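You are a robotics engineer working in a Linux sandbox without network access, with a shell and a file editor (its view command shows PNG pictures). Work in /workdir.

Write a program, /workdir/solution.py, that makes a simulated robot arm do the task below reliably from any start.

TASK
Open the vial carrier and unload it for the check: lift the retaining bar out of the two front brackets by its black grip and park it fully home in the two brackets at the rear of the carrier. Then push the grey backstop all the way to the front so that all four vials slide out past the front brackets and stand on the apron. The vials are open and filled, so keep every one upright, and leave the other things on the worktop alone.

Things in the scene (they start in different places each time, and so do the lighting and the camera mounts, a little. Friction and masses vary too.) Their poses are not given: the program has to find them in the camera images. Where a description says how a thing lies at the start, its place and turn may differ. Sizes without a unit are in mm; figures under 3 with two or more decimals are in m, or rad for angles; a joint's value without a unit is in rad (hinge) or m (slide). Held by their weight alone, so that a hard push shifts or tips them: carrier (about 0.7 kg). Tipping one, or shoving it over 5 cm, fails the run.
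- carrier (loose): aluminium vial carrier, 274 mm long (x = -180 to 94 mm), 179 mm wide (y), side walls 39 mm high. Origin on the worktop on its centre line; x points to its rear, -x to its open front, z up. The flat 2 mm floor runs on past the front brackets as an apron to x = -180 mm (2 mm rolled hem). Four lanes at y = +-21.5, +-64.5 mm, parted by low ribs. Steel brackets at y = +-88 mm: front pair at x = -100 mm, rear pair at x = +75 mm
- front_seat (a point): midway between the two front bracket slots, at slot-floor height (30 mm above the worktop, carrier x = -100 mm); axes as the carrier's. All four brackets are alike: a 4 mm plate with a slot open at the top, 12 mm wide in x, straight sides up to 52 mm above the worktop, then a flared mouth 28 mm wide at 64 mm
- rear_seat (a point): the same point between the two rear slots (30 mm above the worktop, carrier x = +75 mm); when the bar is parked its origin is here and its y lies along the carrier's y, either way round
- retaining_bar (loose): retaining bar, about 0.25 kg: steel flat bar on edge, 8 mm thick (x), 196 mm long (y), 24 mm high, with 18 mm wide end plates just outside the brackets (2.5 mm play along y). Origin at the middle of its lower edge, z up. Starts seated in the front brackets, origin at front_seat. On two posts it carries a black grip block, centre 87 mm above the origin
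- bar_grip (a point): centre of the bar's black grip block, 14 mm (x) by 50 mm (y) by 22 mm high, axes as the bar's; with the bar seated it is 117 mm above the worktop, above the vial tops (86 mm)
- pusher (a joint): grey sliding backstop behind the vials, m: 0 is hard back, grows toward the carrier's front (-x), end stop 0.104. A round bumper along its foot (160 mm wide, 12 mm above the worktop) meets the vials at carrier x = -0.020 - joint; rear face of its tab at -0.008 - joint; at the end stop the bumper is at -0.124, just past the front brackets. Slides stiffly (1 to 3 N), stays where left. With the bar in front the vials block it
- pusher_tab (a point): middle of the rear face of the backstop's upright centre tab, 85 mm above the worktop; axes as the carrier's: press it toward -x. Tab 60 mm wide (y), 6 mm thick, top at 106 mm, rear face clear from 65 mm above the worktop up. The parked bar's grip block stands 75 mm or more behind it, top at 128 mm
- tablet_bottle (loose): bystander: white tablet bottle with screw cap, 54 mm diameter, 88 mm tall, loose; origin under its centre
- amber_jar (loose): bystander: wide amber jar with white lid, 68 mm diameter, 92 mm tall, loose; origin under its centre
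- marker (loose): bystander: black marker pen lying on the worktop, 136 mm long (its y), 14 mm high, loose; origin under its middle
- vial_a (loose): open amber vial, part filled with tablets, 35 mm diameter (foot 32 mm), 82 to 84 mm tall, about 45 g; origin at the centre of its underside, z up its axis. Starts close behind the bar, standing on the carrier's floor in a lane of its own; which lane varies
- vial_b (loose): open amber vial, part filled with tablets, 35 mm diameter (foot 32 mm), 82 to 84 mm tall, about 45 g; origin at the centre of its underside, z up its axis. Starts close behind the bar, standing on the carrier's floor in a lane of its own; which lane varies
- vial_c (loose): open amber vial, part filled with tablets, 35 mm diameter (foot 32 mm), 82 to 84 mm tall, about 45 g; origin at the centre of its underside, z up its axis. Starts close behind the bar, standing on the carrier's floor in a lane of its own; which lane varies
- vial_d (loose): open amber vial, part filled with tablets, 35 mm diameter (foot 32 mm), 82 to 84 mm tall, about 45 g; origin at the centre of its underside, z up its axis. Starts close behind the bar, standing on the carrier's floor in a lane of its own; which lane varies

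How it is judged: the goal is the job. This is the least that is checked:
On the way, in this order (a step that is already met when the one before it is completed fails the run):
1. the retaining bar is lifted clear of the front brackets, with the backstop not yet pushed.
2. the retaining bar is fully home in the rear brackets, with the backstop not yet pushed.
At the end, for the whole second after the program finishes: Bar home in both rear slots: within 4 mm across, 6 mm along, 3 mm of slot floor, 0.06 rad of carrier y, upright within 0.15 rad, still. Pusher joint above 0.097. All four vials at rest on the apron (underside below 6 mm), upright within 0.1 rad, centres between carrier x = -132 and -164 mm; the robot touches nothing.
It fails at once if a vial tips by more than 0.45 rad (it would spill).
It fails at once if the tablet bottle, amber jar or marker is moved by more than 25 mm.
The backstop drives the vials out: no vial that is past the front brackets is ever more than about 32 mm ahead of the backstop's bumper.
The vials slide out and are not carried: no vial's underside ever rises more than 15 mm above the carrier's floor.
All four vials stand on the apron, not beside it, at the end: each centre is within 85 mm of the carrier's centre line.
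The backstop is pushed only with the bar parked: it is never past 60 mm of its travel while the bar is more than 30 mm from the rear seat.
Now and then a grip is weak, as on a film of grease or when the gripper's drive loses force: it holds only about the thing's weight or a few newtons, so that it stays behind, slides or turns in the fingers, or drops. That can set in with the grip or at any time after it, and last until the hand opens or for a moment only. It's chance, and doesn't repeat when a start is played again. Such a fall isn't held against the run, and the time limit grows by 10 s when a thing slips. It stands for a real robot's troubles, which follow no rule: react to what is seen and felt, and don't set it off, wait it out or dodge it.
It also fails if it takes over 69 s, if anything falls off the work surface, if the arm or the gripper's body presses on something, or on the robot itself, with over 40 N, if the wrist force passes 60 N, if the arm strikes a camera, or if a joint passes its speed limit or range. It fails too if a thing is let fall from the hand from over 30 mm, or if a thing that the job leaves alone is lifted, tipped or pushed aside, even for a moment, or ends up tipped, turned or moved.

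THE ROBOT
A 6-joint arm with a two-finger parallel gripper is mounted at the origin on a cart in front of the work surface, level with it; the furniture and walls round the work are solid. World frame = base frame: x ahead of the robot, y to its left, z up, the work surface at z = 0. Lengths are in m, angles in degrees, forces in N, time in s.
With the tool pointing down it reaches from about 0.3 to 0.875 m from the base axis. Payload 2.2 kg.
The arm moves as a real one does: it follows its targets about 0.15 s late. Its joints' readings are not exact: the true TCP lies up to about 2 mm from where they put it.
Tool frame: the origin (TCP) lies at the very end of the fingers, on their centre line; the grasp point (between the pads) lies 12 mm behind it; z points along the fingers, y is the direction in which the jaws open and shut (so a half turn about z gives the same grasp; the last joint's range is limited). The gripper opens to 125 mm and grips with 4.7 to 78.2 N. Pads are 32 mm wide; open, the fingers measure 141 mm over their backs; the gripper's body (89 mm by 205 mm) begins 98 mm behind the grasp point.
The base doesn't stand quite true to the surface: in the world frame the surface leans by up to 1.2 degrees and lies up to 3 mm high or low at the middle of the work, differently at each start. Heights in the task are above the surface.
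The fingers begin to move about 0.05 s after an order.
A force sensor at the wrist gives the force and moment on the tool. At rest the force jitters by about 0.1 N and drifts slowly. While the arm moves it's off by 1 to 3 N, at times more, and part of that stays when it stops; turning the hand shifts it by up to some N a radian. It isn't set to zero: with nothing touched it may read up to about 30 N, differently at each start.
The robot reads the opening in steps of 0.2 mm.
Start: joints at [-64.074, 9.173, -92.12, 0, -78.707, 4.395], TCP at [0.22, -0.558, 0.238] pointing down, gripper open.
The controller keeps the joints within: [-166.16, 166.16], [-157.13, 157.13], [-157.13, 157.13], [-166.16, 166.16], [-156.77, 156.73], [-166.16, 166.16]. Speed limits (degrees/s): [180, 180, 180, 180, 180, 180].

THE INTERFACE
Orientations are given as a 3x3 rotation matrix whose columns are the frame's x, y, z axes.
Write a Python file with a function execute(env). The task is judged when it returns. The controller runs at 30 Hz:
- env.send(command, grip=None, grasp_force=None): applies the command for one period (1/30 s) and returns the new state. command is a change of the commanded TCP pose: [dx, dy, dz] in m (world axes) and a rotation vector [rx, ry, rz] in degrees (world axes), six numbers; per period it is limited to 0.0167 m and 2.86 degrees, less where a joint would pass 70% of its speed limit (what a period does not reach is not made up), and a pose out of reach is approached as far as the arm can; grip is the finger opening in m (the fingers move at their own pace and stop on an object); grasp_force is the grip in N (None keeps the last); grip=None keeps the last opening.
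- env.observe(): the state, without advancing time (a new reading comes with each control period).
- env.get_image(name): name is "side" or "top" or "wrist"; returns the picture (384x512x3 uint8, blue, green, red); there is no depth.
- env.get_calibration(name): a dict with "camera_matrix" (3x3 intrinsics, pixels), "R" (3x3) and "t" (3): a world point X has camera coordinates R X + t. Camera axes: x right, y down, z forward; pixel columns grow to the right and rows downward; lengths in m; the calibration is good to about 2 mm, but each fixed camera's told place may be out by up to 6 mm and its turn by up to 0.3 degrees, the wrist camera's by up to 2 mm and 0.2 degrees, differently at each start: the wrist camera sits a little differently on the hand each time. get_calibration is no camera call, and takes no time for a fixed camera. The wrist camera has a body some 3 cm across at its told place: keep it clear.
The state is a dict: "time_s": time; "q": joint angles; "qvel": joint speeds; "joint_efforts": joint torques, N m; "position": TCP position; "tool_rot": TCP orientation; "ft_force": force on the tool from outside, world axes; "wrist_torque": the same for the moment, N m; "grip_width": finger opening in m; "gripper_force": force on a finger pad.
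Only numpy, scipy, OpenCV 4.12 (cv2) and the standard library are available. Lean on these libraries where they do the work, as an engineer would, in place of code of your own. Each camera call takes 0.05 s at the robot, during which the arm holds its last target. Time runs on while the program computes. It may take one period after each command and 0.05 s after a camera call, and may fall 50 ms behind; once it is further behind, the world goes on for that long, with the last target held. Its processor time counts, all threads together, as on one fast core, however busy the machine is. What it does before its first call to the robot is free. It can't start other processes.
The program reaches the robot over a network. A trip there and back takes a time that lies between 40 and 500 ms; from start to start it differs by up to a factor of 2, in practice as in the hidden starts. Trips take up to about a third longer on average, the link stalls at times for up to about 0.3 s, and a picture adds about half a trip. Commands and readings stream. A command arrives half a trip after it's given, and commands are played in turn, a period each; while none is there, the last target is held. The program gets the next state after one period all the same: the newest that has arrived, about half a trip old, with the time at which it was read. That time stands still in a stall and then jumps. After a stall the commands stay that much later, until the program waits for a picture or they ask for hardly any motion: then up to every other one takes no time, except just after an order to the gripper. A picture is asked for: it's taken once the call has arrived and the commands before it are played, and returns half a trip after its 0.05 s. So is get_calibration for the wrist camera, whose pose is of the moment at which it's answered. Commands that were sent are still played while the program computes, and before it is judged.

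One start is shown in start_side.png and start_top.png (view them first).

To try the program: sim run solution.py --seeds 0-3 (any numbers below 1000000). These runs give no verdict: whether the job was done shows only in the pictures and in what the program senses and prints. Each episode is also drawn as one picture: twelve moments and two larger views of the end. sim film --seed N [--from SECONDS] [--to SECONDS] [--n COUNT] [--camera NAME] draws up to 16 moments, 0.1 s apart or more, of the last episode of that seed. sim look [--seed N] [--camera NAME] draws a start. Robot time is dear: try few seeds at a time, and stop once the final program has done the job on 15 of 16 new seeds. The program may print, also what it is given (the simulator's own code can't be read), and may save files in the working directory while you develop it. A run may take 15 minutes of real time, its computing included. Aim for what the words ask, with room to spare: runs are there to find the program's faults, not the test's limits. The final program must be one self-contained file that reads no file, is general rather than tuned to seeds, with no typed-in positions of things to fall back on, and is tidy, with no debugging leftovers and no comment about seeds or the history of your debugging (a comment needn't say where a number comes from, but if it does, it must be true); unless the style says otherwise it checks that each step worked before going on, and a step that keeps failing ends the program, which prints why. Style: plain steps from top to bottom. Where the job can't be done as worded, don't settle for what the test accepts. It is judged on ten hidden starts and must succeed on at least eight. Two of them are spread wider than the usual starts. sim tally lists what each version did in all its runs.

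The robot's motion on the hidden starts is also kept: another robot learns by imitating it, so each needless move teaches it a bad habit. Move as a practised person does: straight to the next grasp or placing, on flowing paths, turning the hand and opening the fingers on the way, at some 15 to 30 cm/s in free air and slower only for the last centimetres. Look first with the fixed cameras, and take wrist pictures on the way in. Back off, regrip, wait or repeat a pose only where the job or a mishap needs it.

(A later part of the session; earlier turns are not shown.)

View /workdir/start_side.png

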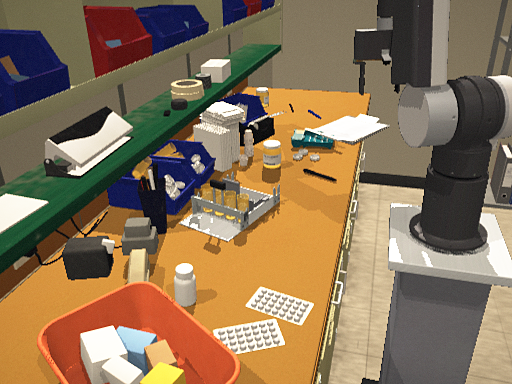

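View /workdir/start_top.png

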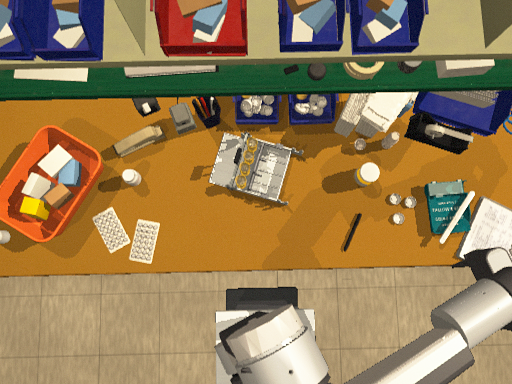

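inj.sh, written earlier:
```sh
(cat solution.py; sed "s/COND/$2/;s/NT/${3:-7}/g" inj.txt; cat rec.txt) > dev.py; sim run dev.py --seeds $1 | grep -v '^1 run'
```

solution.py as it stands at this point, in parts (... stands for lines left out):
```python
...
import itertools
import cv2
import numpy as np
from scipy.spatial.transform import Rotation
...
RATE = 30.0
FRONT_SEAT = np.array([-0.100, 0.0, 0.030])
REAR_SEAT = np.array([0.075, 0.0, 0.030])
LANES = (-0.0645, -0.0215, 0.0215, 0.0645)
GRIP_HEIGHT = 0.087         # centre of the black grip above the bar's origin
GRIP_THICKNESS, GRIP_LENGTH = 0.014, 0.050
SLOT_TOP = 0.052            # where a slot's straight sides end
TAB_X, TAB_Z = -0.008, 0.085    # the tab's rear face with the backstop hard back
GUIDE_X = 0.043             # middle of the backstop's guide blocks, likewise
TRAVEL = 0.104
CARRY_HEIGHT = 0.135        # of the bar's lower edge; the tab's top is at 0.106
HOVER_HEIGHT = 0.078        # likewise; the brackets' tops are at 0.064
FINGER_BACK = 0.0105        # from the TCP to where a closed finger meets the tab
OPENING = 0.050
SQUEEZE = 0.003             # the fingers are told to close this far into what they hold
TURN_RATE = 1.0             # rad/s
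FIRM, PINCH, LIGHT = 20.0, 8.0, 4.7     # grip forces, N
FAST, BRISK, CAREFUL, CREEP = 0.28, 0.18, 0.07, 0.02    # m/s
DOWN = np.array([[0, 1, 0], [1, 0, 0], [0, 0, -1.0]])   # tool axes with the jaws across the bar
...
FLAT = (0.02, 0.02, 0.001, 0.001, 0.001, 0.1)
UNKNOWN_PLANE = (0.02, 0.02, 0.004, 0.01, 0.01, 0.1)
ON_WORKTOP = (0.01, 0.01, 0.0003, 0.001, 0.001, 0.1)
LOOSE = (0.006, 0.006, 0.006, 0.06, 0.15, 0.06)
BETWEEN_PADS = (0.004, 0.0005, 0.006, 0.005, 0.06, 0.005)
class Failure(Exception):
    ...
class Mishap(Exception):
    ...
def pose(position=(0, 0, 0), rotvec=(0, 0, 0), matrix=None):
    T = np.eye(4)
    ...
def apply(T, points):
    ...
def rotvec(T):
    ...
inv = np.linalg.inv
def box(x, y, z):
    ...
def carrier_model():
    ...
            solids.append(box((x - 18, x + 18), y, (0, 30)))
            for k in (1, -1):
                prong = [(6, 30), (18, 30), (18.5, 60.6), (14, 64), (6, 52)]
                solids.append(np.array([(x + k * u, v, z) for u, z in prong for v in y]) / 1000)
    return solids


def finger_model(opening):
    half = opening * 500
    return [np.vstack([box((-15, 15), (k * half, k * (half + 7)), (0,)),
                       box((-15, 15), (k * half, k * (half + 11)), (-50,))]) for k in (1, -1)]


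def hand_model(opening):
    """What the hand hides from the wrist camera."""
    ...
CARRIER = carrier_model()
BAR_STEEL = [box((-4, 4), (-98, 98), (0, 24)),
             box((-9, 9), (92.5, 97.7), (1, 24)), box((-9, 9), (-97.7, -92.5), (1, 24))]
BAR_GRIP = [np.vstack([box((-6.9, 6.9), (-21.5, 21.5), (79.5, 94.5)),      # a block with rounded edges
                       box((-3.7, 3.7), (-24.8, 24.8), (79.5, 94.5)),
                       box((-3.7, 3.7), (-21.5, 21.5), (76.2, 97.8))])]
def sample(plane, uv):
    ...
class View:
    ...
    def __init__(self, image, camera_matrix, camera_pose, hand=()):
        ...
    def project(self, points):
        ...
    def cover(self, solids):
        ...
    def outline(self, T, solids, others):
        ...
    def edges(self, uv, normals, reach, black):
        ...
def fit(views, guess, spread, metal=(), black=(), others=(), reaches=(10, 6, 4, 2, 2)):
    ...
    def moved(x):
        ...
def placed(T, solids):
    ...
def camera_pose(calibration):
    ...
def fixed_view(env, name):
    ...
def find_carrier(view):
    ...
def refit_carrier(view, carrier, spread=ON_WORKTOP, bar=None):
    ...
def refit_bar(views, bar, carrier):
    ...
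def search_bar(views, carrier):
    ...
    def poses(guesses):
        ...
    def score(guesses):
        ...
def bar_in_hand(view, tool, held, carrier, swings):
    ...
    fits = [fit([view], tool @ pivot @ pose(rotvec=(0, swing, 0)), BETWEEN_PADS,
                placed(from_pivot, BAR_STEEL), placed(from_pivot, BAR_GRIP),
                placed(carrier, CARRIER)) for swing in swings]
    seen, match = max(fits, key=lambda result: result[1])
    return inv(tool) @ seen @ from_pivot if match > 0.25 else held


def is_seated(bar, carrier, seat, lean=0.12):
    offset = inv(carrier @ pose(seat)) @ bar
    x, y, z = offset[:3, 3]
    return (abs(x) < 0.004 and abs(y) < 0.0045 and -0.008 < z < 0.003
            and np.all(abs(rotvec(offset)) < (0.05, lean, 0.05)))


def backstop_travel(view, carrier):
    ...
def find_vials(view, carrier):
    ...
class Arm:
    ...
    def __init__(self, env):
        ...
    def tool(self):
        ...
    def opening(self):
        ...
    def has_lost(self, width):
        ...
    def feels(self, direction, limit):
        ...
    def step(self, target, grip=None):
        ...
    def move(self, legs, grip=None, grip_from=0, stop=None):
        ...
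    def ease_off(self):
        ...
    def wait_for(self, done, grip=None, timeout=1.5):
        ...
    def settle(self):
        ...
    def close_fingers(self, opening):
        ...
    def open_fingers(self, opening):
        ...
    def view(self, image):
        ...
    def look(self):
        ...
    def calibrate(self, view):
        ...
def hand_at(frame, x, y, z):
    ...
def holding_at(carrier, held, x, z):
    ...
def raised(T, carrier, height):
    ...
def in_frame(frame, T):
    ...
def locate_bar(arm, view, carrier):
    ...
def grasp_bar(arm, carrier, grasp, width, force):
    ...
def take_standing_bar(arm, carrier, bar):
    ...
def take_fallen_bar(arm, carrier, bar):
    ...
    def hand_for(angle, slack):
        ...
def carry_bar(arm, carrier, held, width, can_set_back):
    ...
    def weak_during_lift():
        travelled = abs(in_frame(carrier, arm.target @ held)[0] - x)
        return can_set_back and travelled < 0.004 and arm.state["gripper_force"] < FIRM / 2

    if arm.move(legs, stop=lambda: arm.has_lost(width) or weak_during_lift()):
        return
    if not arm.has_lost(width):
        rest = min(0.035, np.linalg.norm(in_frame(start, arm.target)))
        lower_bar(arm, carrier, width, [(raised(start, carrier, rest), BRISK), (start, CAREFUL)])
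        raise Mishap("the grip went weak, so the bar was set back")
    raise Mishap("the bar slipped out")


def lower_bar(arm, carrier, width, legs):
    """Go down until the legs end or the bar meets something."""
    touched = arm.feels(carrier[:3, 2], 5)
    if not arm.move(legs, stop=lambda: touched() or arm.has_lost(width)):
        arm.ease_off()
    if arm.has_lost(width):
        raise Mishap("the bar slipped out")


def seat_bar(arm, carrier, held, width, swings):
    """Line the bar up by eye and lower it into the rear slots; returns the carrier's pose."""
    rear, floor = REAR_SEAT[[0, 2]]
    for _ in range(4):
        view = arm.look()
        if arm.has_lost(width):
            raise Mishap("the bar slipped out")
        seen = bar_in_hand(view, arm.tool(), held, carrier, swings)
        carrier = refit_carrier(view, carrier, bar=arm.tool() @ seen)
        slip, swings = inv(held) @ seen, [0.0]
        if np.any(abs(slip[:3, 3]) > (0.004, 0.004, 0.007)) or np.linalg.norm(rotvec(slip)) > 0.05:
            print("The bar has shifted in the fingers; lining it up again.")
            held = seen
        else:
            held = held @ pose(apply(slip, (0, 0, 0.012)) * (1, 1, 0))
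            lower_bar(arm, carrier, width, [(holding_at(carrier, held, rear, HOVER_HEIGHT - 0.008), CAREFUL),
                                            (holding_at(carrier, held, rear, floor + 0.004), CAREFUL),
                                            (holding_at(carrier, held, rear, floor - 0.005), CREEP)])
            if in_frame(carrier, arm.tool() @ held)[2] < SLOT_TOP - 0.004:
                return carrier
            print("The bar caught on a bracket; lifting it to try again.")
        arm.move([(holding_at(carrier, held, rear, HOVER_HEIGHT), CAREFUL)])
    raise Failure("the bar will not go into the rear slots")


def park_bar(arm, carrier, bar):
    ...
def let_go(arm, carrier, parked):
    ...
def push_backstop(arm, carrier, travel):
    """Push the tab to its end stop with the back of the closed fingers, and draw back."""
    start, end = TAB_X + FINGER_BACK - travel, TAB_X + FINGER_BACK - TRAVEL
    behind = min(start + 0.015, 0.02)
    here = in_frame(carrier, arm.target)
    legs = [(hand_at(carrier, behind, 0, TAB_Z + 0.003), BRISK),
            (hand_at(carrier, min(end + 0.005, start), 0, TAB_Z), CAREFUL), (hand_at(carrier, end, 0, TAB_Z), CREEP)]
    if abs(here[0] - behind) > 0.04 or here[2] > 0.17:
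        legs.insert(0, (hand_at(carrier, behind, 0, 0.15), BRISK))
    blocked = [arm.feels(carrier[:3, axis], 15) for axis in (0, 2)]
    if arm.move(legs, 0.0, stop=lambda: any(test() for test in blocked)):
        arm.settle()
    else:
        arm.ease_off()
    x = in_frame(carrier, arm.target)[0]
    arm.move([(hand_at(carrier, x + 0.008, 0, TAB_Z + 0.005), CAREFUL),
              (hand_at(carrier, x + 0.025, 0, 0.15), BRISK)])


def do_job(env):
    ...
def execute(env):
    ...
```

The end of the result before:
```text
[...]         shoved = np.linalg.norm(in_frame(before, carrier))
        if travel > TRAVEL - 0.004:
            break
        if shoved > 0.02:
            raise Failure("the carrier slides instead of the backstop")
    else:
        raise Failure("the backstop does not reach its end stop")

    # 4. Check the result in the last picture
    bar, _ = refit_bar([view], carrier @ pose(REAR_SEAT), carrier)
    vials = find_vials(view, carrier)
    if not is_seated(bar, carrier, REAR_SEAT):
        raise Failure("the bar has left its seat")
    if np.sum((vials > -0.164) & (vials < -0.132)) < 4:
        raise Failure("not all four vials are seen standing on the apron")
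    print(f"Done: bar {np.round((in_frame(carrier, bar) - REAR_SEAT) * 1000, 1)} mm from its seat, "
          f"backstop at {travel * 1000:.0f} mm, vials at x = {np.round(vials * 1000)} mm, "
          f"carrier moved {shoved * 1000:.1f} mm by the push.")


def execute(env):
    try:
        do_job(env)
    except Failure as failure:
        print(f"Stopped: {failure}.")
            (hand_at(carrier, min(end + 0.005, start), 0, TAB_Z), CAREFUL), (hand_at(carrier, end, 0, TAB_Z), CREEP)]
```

```bash
cd /workdir; python3 - <<'E'
s=open('solution.py').read()
def rep(a,b):
    global s
    assert a in s,a
    s=s.replace(a,b)
rep("(start, CAREFUL)])\n","(start, CAREFUL)], 12)\n")
rep('''def lower_bar(arm, carrier, width, legs):
    """Go down until the legs end or the bar meets something."""
    touched = arm.feels(carrier[:3, 2], 5)''','''def lower_bar(arm, carrier, width, legs, force_limit):
    """Go down until the legs end or the bar meets something."""
    touched = arm.feels(carrier[:3, 2], force_limit)''')
a=s.index("            lower_bar(arm, carrier, width, [(holding_at");b=s.index("            if in_frame(carrier, arm.tool() @ held)[2] <")
s=s[:a]+'''            descent = ((HOVER_HEIGHT - 0.008, CAREFUL), (floor + 0.004, CAREFUL), (floor - 0.005, CREEP))
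            legs = [(holding_at(carrier, held, rear, z), speed) for z, speed in descent]
            lower_bar(arm, carrier, width, legs, 5)
'''+s[b:]
rep("TAB_Z), CAREFUL), (hand_at(carrier, end, 0, TAB_Z), CREEP)]","TAB_Z), CAREFUL),\n            (hand_at(carrier, end, 0, TAB_Z), CREEP)]")
rep('''            held = held @ pose(apply(slip''','''            # The end plates are lined up by eye; the height is left to touch
            held = held @ pose(apply(slip''')
rep('''def finger_model(opening):
''','''def finger_model(opening):
    """The ends of the two fingers, in the tool frame."""
''')
rep("def is_seated(bar, carrier, seat, lean=0.12):\n","def is_seated(bar, carrier, seat, lean=0.12):\n    \"\"\"Whether the bar stands in a pair of slots; a reading below their floor is only error.\"\"\"\n")
rep('''4, 20))),
''','''4, 20))),  # bar
''') if False else None
open('solution.py','w').write(s)
E
sed -n 322,432p solution.py
cat > weak.txt <<'E'

_step=Arm.step; _w=[0]
def _s(arm,t,grip=None):
    if _w[0]==0 and arm.opening()<.016 and arm.state['position'][2]>.14: _w[0]=1
    if _w[0]==1 and grip and grip>.03: _w[0]=2; arm.grip_force=FIRM
    if _w[0]==1: arm.grip_force=4.7
    _step(arm,t,grip)
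Arm.step=_s
E
cat solution.py weak.txt > dev.py; sim run dev.py --seeds 40
```

```text
    dark = sum(sample(plane, view.project(apply(carrier, grips))) for view, plane in zip(views, blackness))
    grips = np.repeat(grips.reshape(-1, 3)[np.argsort(-dark.ravel())[:1000]], 25, 0)
    count = len(grips)
    guesses = np.c_[grips, random.normal(0, 0.1, count), random.uniform(-2.4, 2.4, count), np.zeros(count)]
    guesses = guesses[np.argsort(-score(guesses))[:300]]
    for scale in np.geomspace(1, 0.15, 14):
        jitter = random.normal(0, (0.003, 0.003, 0.006, 0.03, 0.08, 0.04), (12, *guesses.shape))
        jitter[0] = 0
        trials = guesses + scale * jitter
        scores = score(trials.reshape(-1, 6)).reshape(12, -1)
        guesses = trials[scores.argmax(0), np.arange(len(guesses))]
    origins, turns = poses(guesses[[scores.max(0).argmax()]])
    return refit_bar(views, carrier @ pose(origins[0], matrix=turns[0]), carrier)


def bar_in_hand(view, tool, held, carrier, swings):
    """The bar's pose in the tool frame; it can only have slid or turned between the pads."""
    pivot = pose(apply(held, (0, 0, GRIP_HEIGHT)))
    from_pivot = inv(pivot) @ held
    fits = [fit([view], tool @ pivot @ pose(rotvec=(0, swing, 0)), BETWEEN_PADS,
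                placed(from_pivot, BAR_STEEL), placed(from_pivot, BAR_GRIP),
                placed(carrier, CARRIER)) for swing in swings]
    seen, match = max(fits, key=lambda result: result[1])
    return inv(tool) @ seen @ from_pivot if match > 0.25 else held


def is_seated(bar, carrier, seat, lean=0.12):
    """Whether the bar stands in a pair of slots; a reading below their floor is only error."""
    offset = inv(carrier @ pose(seat)) @ bar
    x, y, z = offset[:3, 3]
    return (abs(x) < 0.004 and abs(y) < 0.0045 and -0.008 < z < 0.003
            and np.all(abs(rotvec(offset)) < (0.05, lean, 0.05)))


def backstop_travel(view, carrier):
    """The pusher joint, from where a guide block stands proud of the side wall."""
    x = np.arange(-0.09, 0.075, 0.0005)
    strip = view.project(apply(carrier, [[(u, y, 0.042) for u in x] for y in (0.0922, 0.093)]))
    template = np.r_[np.ones(12), -np.ones(12), np.zeros(22), -np.ones(12), np.ones(12)]
    response = np.correlate(sample(view.orange, strip).mean(0), template, "same")
    return GUIDE_X - x[40 + response[40:-35].argmax()]


def find_vials(view, carrier):
    """The carrier x of each upright vial, from its bright rim.

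    A lane with no upright vial is left out; one where a finger may hide it gives NaN.
    """
    blue, green, _ = cv2.split(view.image.astype(np.float32))
    rims = cv2.morphologyEx(green - blue, cv2.MORPH_TOPHAT, np.ones((7, 7)))
    angles = np.linspace(0, 2 * np.pi, 32, endpoint=False)
    circle = 0.0168 * np.c_[np.cos(angles), np.sin(angles), 0 * angles]
    found = []
    for lane in LANES:
        centres = box(range(-170, -55), range(-8, 9), (85,)) + (0, lane, 0)
        uv = view.project(apply(carrier, centres[:, None] + circle))
        hidden = sample(view.hidden, uv) > 0
        ranked = np.sort(np.where(hidden, np.inf, sample(rims, uv)), axis=1)
        visible = (~hidden).sum(1)
        scores = np.where(visible >= 12, ranked[np.arange(len(ranked)), visible // 3], 0)
        if scores.max() > 8:
            found.append(centres[scores.argmax(), 0])
        elif visible.min() < 12:
            found.append(np.nan)
    return np.array(found)


# ---------------------------------------------------------------- the arm

class Arm:
    """Streams smooth paths to the controller and takes wrist pictures."""

    def __init__(self, env):
        self.env = env
        calibration = env.get_calibration("wrist")
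        self.state = env.observe()
        self.target = self.tool()
        self.grip_force = FIRM
        self.K = calibration["camera_matrix"]
        self.mount = inv(self.tool()) @ camera_pose(calibration)

    def tool(self):
        return pose(self.state["position"], matrix=self.state["tool_rot"])

    def opening(self):
        return self.state["grip_width"]

    def has_lost(self, width):
        return self.opening() < width - SQUEEZE / 2

    def feels(self, direction, limit):
        """A test for the wrist force along a direction growing by limit from its present value."""
        before = np.array(self.state["ft_force"])
        return lambda: (self.state["ft_force"] - before) @ direction > limit

    def step(self, target, grip=None):
        command = np.r_[target[:3, 3] - self.target[:3, 3],
                        np.degrees(rotvec(target @ inv(self.target)))]
        self.state = self.env.send(command, grip=grip, grasp_force=self.grip_force)
        self.target = target

    def move(self, legs, grip=None, grip_from=0, stop=None):
        """Follow (pose, speed) legs with rounded corners; False if stop() cut the move short.

        The grip order is given from the start of leg number grip_from.
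        """
        start = self.target
        knots, times = [np.r_[start[:3, 3], 0, 0, 0]], [0.0]
        for goal, speed in legs:
            knots.append(np.r_[goal[:3, 3], rotvec(goal @ inv(start))])
            shift, turn = np.linalg.norm((knots[-1] - knots[-2]).reshape(2, 3), axis=1)
seed 40: ran (16.68 s, 0.4 s of it while the program computed)
  peaks (forces smoothed over 0.04 s; joint_speed as a share of its limit): {'wrist_N': 8.73, 'joint_speed': 0.18}
  printed:
    Done: bar [-0.2  0.8 -1.3] mm from its seat, backstop at 103 mm, vials at x = [-140. -139. -139. -138.] mm, carrier moved 0.5 mm by the push.
seed 40 drawn, picture: /workdir/pics/film_39_40.png
1 run
```

```bash
cd /workdir; sed -i 's/>.14:/>.108:/' weak.txt; cat solution.py weak.txt > dev.py; sim run dev.py --seeds 41; sim run solution.py --seeds 1000-1007
```

```text
seed 41: ran (21.4 s, 0.24 s of it while the program computed)
  peaks (forces smoothed over 0.04 s; joint_speed as a share of its limit): {'wrist_N': 11.06, 'joint_speed': 0.21}
  printed:
    At 7.5 s the grip went weak, so the bar was set back.
    Done: bar [ 0.4  0.1 -1. ] mm from its seat, backstop at 103 mm, vials at x = [-137. -139. -138. -139.] mm, carrier moved 0.5 mm by the push.
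seed 41 drawn, picture: /workdir/pics/film_40_41.png
1 run
seed 1000: ran (16.57 s, 0.32 s of it while the program computed)
  peaks (forces smoothed over 0.04 s; joint_speed as a share of its limit): {'wrist_N': 12.37, 'joint_speed': 0.2}
  printed:
    Done: bar [-0.1  0.7 -0.3] mm from its seat, backstop at 104 mm, vials at x = [-139. -138. -140. -138.] mm, carrier moved 0.3 mm by the push.
seed 1001: ran (16.5 s, 0.24 s of it while the program computed)
  peaks (forces smoothed over 0.04 s; joint_speed as a share of its limit): {'wrist_N': 9.87, 'joint_speed': 0.2}
  printed:
    Done: bar [ 0.4  0.3 -1.1] mm from its seat, backstop at 104 mm, vials at x = [-138. -138. -139. -139.] mm, carrier moved 0.4 mm by the push.
seed 1002: ran (15.77 s, 0.27 s of it while the program computed)
  peaks (forces smoothed over 0.04 s; joint_speed as a share of its limit): {'wrist_N': 11.68, 'joint_speed': 0.19}
  printed:
    Done: bar [ 0.1  0.5 -0.4] mm from its seat, backstop at 103 mm, vials at x = [-139. -139. -138. -137.] mm, carrier moved 0.8 mm by the push.
seed 1003: ran (15.32 s, 0.28 s of it while the program computed)
  peaks (forces smoothed over 0.04 s; joint_speed as a share of its limit): {'wrist_N': 4.17, 'joint_speed': 0.19}
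  printed:
    Done: bar [-0.8  0.  -1. ] mm from its seat, backstop at 104 mm, vials at x = [-139. -140. -138. -139.] mm, carrier moved 0.5 mm by the push.
seed 1004: ran (15.88 s, 0.28 s of it while the program computed)
  peaks (forces smoothed over 0.04 s; joint_speed as a share of its limit): {'wrist_N': 9.22, 'joint_speed': 0.2}
  printed:
    Done: bar [ 0.2 -0.  -1. ] mm from its seat, backstop at 104 mm, vials at x = [-138. -138. -138. -138.] mm, carrier moved 0.5 mm by the push.
seed 1005: ran (16.89 s, 0.29 s of it while the program computed)
  peaks (forces smoothed over 0.04 s; joint_speed as a share of its limit): {'wrist_N': 11.45, 'joint_speed': 0.21}
  printed:
    Done: bar [ 0.7  1.  -1.4] mm from its seat, backstop at 104 mm, vials at x = [-138. -139. -138. -139.] mm, carrier moved 0.3 mm by the push.
seed 1006: ran (15.94 s, 0.31 s of it while the program computed)
  peaks (forces smoothed over 0.04 s; joint_speed as a share of its limit): {'wrist_N': 12.18, 'joint_speed': 0.21}
  printed:
    Done: bar [ 0.1  0.4 -0.7] mm from its seat, backstop at 104 mm, vials at x = [-140. -138. -139. -139.] mm, carrier moved 0.5 mm by the push.
seed 1007: ran (16.07 s, 0.26 s of it while the program computed)
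  peaks (forces smoothed over 0.04 s; joint_speed as a share of its limit): {'wrist_N': 12.33, 'joint_speed': 0.22}
  printed:
    Done: bar [ 0.3  1.2 -0.6] mm from its seat, backstop at 104 mm, vials at x = [-138. -139. -139. -138.] mm, carrier moved 0.7 mm by the push.
seed 1000 drawn, picture: /workdir/pics/film_48_1000.png
seed 1001 drawn, picture: /workdir/pics/film_48_1001.png
seed 1002 drawn, picture: /workdir/pics/film_48_1002.png
seed 1003 drawn, picture: /workdir/pics/film_48_1003.png
seed 1004 drawn, picture: /workdir/pics/film_48_1004.png
seed 1005 drawn, picture: /workdir/pics/film_48_1005.png
seed 1006 drawn, picture: /workdir/pics/film_48_1006.png
seed 1007 drawn, picture: /workdir/pics/film_48_1007.png
8 run
```

```bash
cd /workdir; sim run solution.py --seeds 1008-1015 | grep -v drawn; python3 -c "
import cv2,glob,numpy as np
I=[cv2.imread(sorted(glob.glob(f'pics/film_*_{s}.png'))[-1])[745:1025,130:570] for s in range(1000,1016)]
cv2.imwrite('m.png',np.vstack([np.hstack(I[k:k+4]) for k in range(0,16,4)]))"; cp $(ls pics/film_*_1012.png) a.png; sim tally | tail -8
```

View /workdir/m.png

View /workdir/a.png

```text
seed 1008: ran (16.37 s, 0.23 s of it while the program computed)
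  peaks (forces smoothed over 0.04 s; joint_speed as a share of its limit): {'wrist_N': 10.06, 'joint_speed': 0.2}
  printed:
    Done: bar [ 0.1  0.4 -0.6] mm from its seat, backstop at 104 mm, vials at x = [-139. -139. -139. -138.] mm, carrier moved 0.5 mm by the push.
seed 1009: ran (16.32 s, 0.26 s of it while the program computed)
  peaks (forces smoothed over 0.04 s; joint_speed as a share of its limit): {'wrist_N': 9.55, 'joint_speed': 0.18}
  printed:
    Done: bar [ 0.1  0.5 -0.5] mm from its seat, backstop at 104 mm, vials at x = [-139. -138. -139. -139.] mm, carrier moved 0.3 mm by the push.
seed 1010: ran (16.77 s, 0.33 s of it while the program computed)
  peaks (forces smoothed over 0.04 s; joint_speed as a share of its limit): {'wrist_N': 10.72, 'joint_speed': 0.2}
  printed:
    Done: bar [ 0.6  1.  -0.4] mm from its seat, backstop at 104 mm, vials at x = [-139. -139. -139. -139.] mm, carrier moved 0.4 mm by the push.
seed 1011: ran (16.65 s, 0.16 s of it while the program computed)
  peaks (forces smoothed over 0.04 s; joint_speed as a share of its limit): {'wrist_N': 11.53, 'joint_speed': 0.21}
  printed:
    Done: bar [ 0.1  1.1 -0.5] mm from its seat, backstop at 104 mm, vials at x = [-140. -139. -138. -138.] mm, carrier moved 0.4 mm by the push.
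seed 1012: ran (16.16 s, 0.34 s of it while the program computed)
  peaks (forces smoothed over 0.04 s; joint_speed as a share of its limit): {'wrist_N': 8.66, 'joint_speed': 0.18}
  printed:
    Done: bar [ 0.3  0.8 -0.7] mm from its seat, backstop at 104 mm, vials at x = [-139. -139. -139. -139.] mm, carrier moved 0.4 mm by the push.
seed 1013: ran (16.41 s, 0.35 s of it while the program computed)
  peaks (forces smoothed over 0.04 s; joint_speed as a share of its limit): {'wrist_N': 9.11, 'joint_speed': 0.18}
  printed:
    Done: bar [ 0.4  0.4 -1.6] mm from its seat, backstop at 104 mm, vials at x = [-138. -139. -139. -138.] mm, carrier moved 0.5 mm by the push.
seed 1014: ran (16.67 s, 0.49 s of it while the program computed)
  peaks (forces smoothed over 0.04 s; joint_speed as a share of its limit): {'wrist_N': 10.7, 'joint_speed': 0.22}
  printed:
    Done: bar [-0.2  0.5 -0.5] mm from its seat, backstop at 104 mm, vials at x = [-140. -139. -139. -139.] mm, carrier moved 0.3 mm by the push.
seed 1015: ran (16.82 s, 0.29 s of it while the program computed)
  peaks (forces smoothed over 0.04 s; joint_speed as a share of its limit): {'wrist_N': 9.5, 'joint_speed': 0.21}
  printed:
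    Done: bar [-0.7  0.6 -0.5] mm from its seat, backstop at 104 mm, vials at x = [-139. -138. -139. -139.] mm, carrier moved 0.6 mm by the push.
8 run
version 25, dev.py: 1 runs, on seeds 38; peak wrist force 1 N, highest fall 0 mm, largest shift of a thing to be left alone 0 mm
version 26, dev.py: 1 runs, on seeds 33; peak wrist force 17 N, highest fall 30 mm, largest shift of a thing to be left alone 0 mm
version 27, dev.py: 1 runs, on seeds 36; peak wrist force 6 N, highest fall 68 mm, largest shift of a thing to be left alone 0 mm
version 28, dev.py: 1 runs, on seeds 38; peak wrist force 11 N, highest fall 51 mm, largest shift of a thing to be left alone 0 mm
version 29, dev.py: 1 runs, on seeds 125; peak wrist force 10 N, highest fall 0 mm, largest shift of a thing to be left alone 0 mm
version 30, dev.py: 1 runs, on seeds 40; peak wrist force 9 N, highest fall 0 mm, largest shift of a thing to be left alone 0 mm
version 31, dev.py: 1 runs, on seeds 41; peak wrist force 11 N, highest fall 0 mm, largest shift of a thing to be left alone 0 mm
version 32, solution.py as it stands: 16 runs, on seeds 1000-1015; peak wrist force 12 N, highest fall 0 mm, largest shift of a thing to be left alone 0 mm
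```

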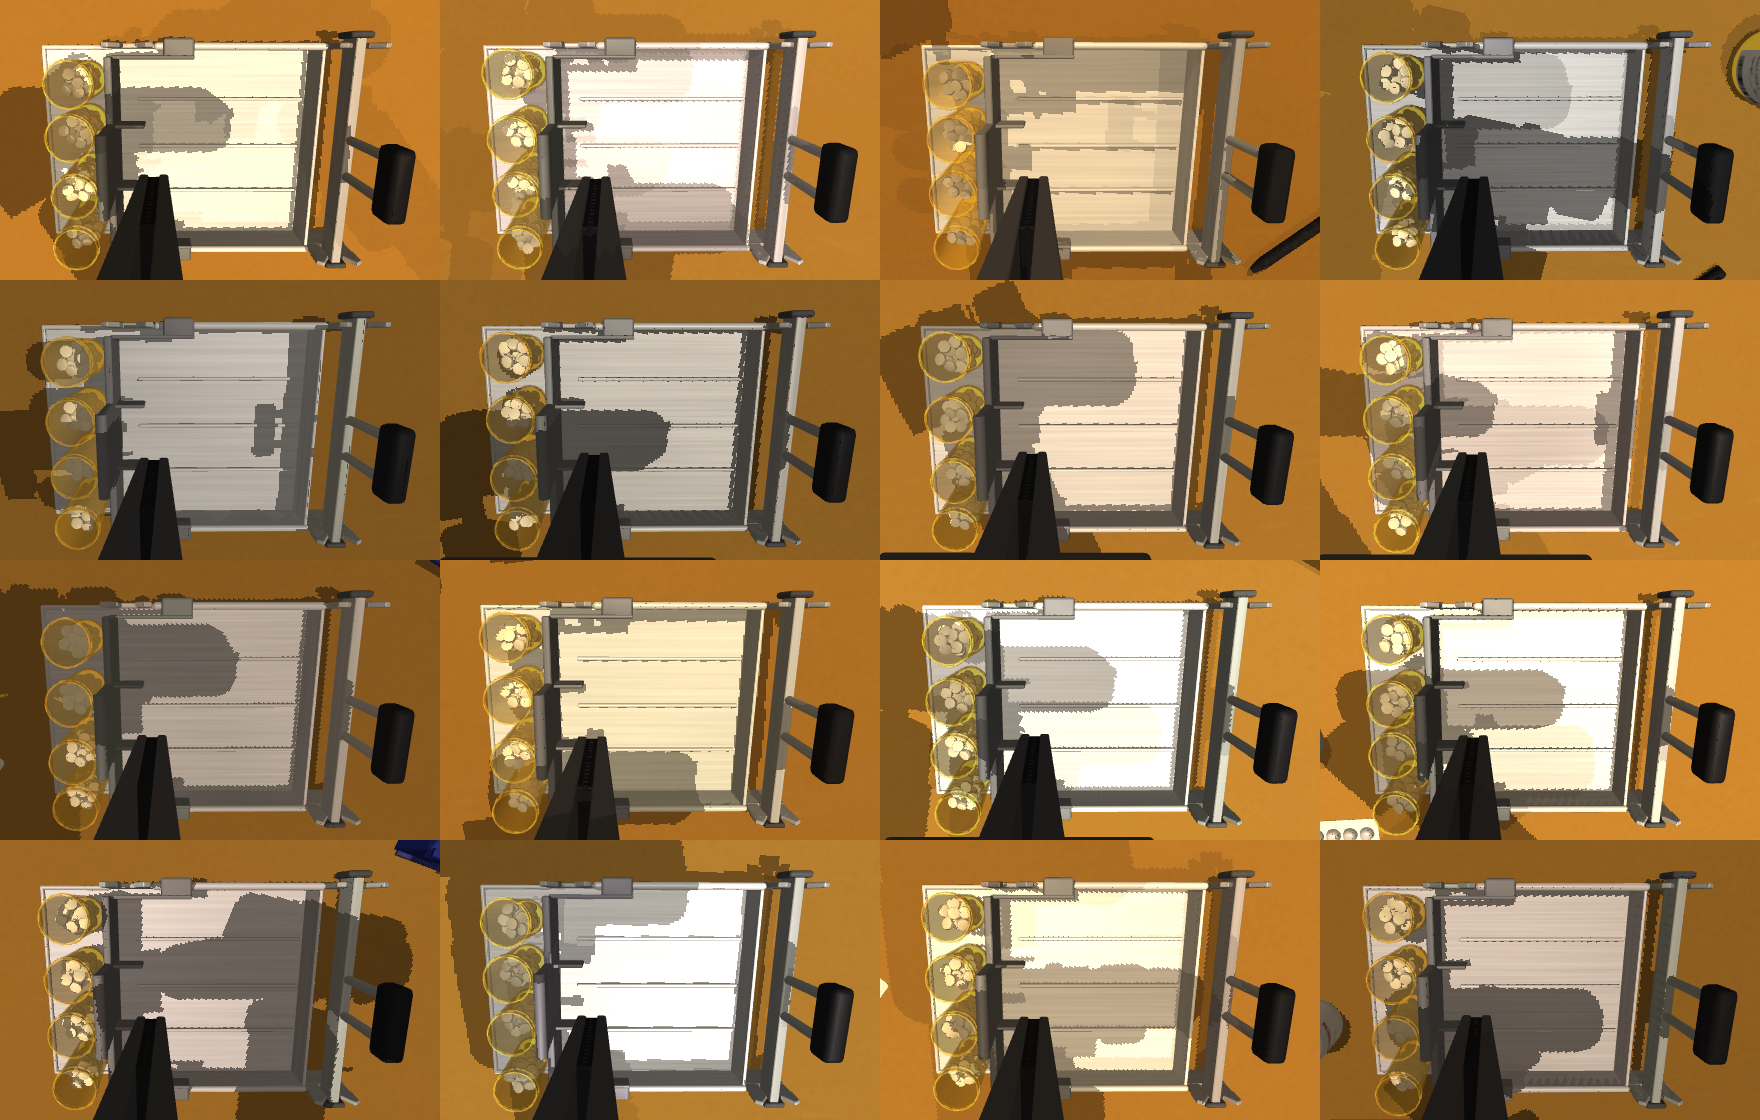

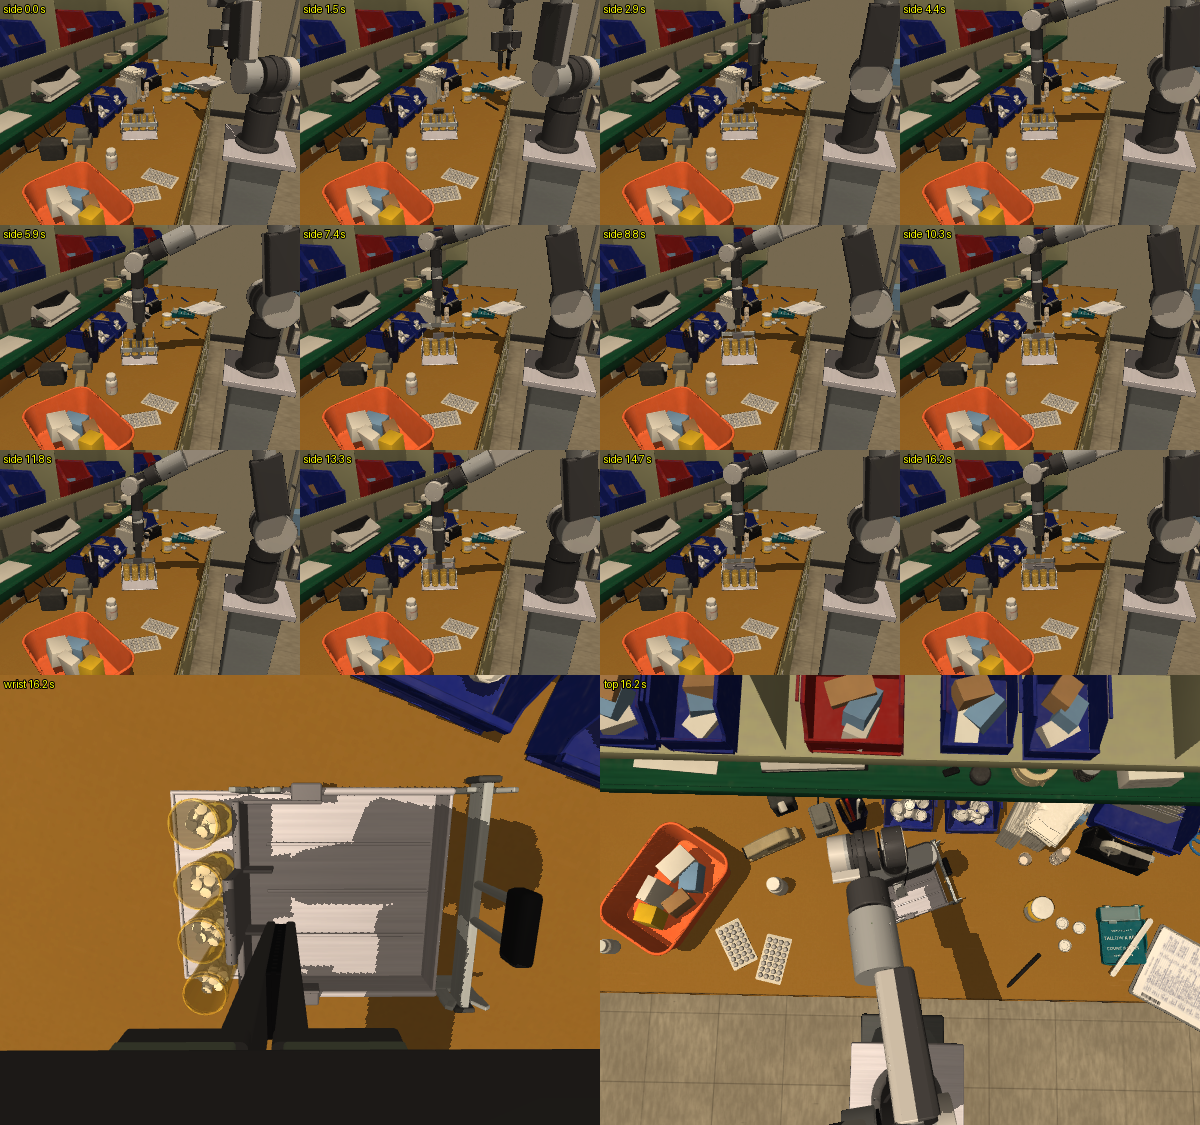

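```bash
cd /workdir; sim tally; rm -rf d tops __pycache__ p0.py p1.py t*.py fit.py lib.py dev.py dbg.py *.txt inj.sh a.png b.png m.png; ls; grep -nE "DBG|open\(|seed" solution.py
```

```text
versions 1-20: 29 runs
version 21, dev.py: 1 runs, on seeds 31; peak wrist force 11 N, highest fall 58 mm, largest shift of a thing to be left alone 0 mm
version 22, dev.py: 1 runs, on seeds 33; peak wrist force 15 N, highest fall 37 mm, largest shift of a thing to be left alone 0 mm
version 23, dev.py: 1 runs, on seeds 36; peak wrist force 1 N, highest fall 0 mm, largest shift of a thing to be left alone 0 mm
version 24, dev.py: 1 runs, on seeds 37; peak wrist force 5 N, highest fall 46 mm, largest shift of a thing to be left alone 0 mm
version 25, dev.py: 1 runs, on seeds 38; peak wrist force 1 N, highest fall 0 mm, largest shift of a thing to be left alone 0 mm
version 26, dev.py: 1 runs, on seeds 33; peak wrist force 17 N, highest fall 30 mm, largest shift of a thing to be left alone 0 mm
version 27, dev.py: 1 runs, on seeds 36; peak wrist force 6 N, highest fall 68 mm, largest shift of a thing to be left alone 0 mm
version 28, dev.py: 1 runs, on seeds 38; peak wrist force 11 N, highest fall 51 mm, largest shift of a thing to be left alone 0 mm
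version 29, dev.py: 1 runs, on seeds 125; peak wrist force 10 N, highest fall 0 mm, largest shift of a thing to be left alone 0 mm
version 30, dev.py: 1 runs, on seeds 40; peak wrist force 9 N, highest fall 0 mm, largest shift of a thing to be left alone 0 mm
version 31, dev.py: 1 runs, on seeds 41; peak wrist force 11 N, highest fall 0 mm, largest shift of a thing to be left alone 0 mm
version 32, solution.py as it stands: 16 runs, on seeds 1000-1015; peak wrist force 12 N, highest fall 0 mm, largest shift of a thing to be left alone 0 mm
pics
solution.py
start_side.png
start_top.png
```

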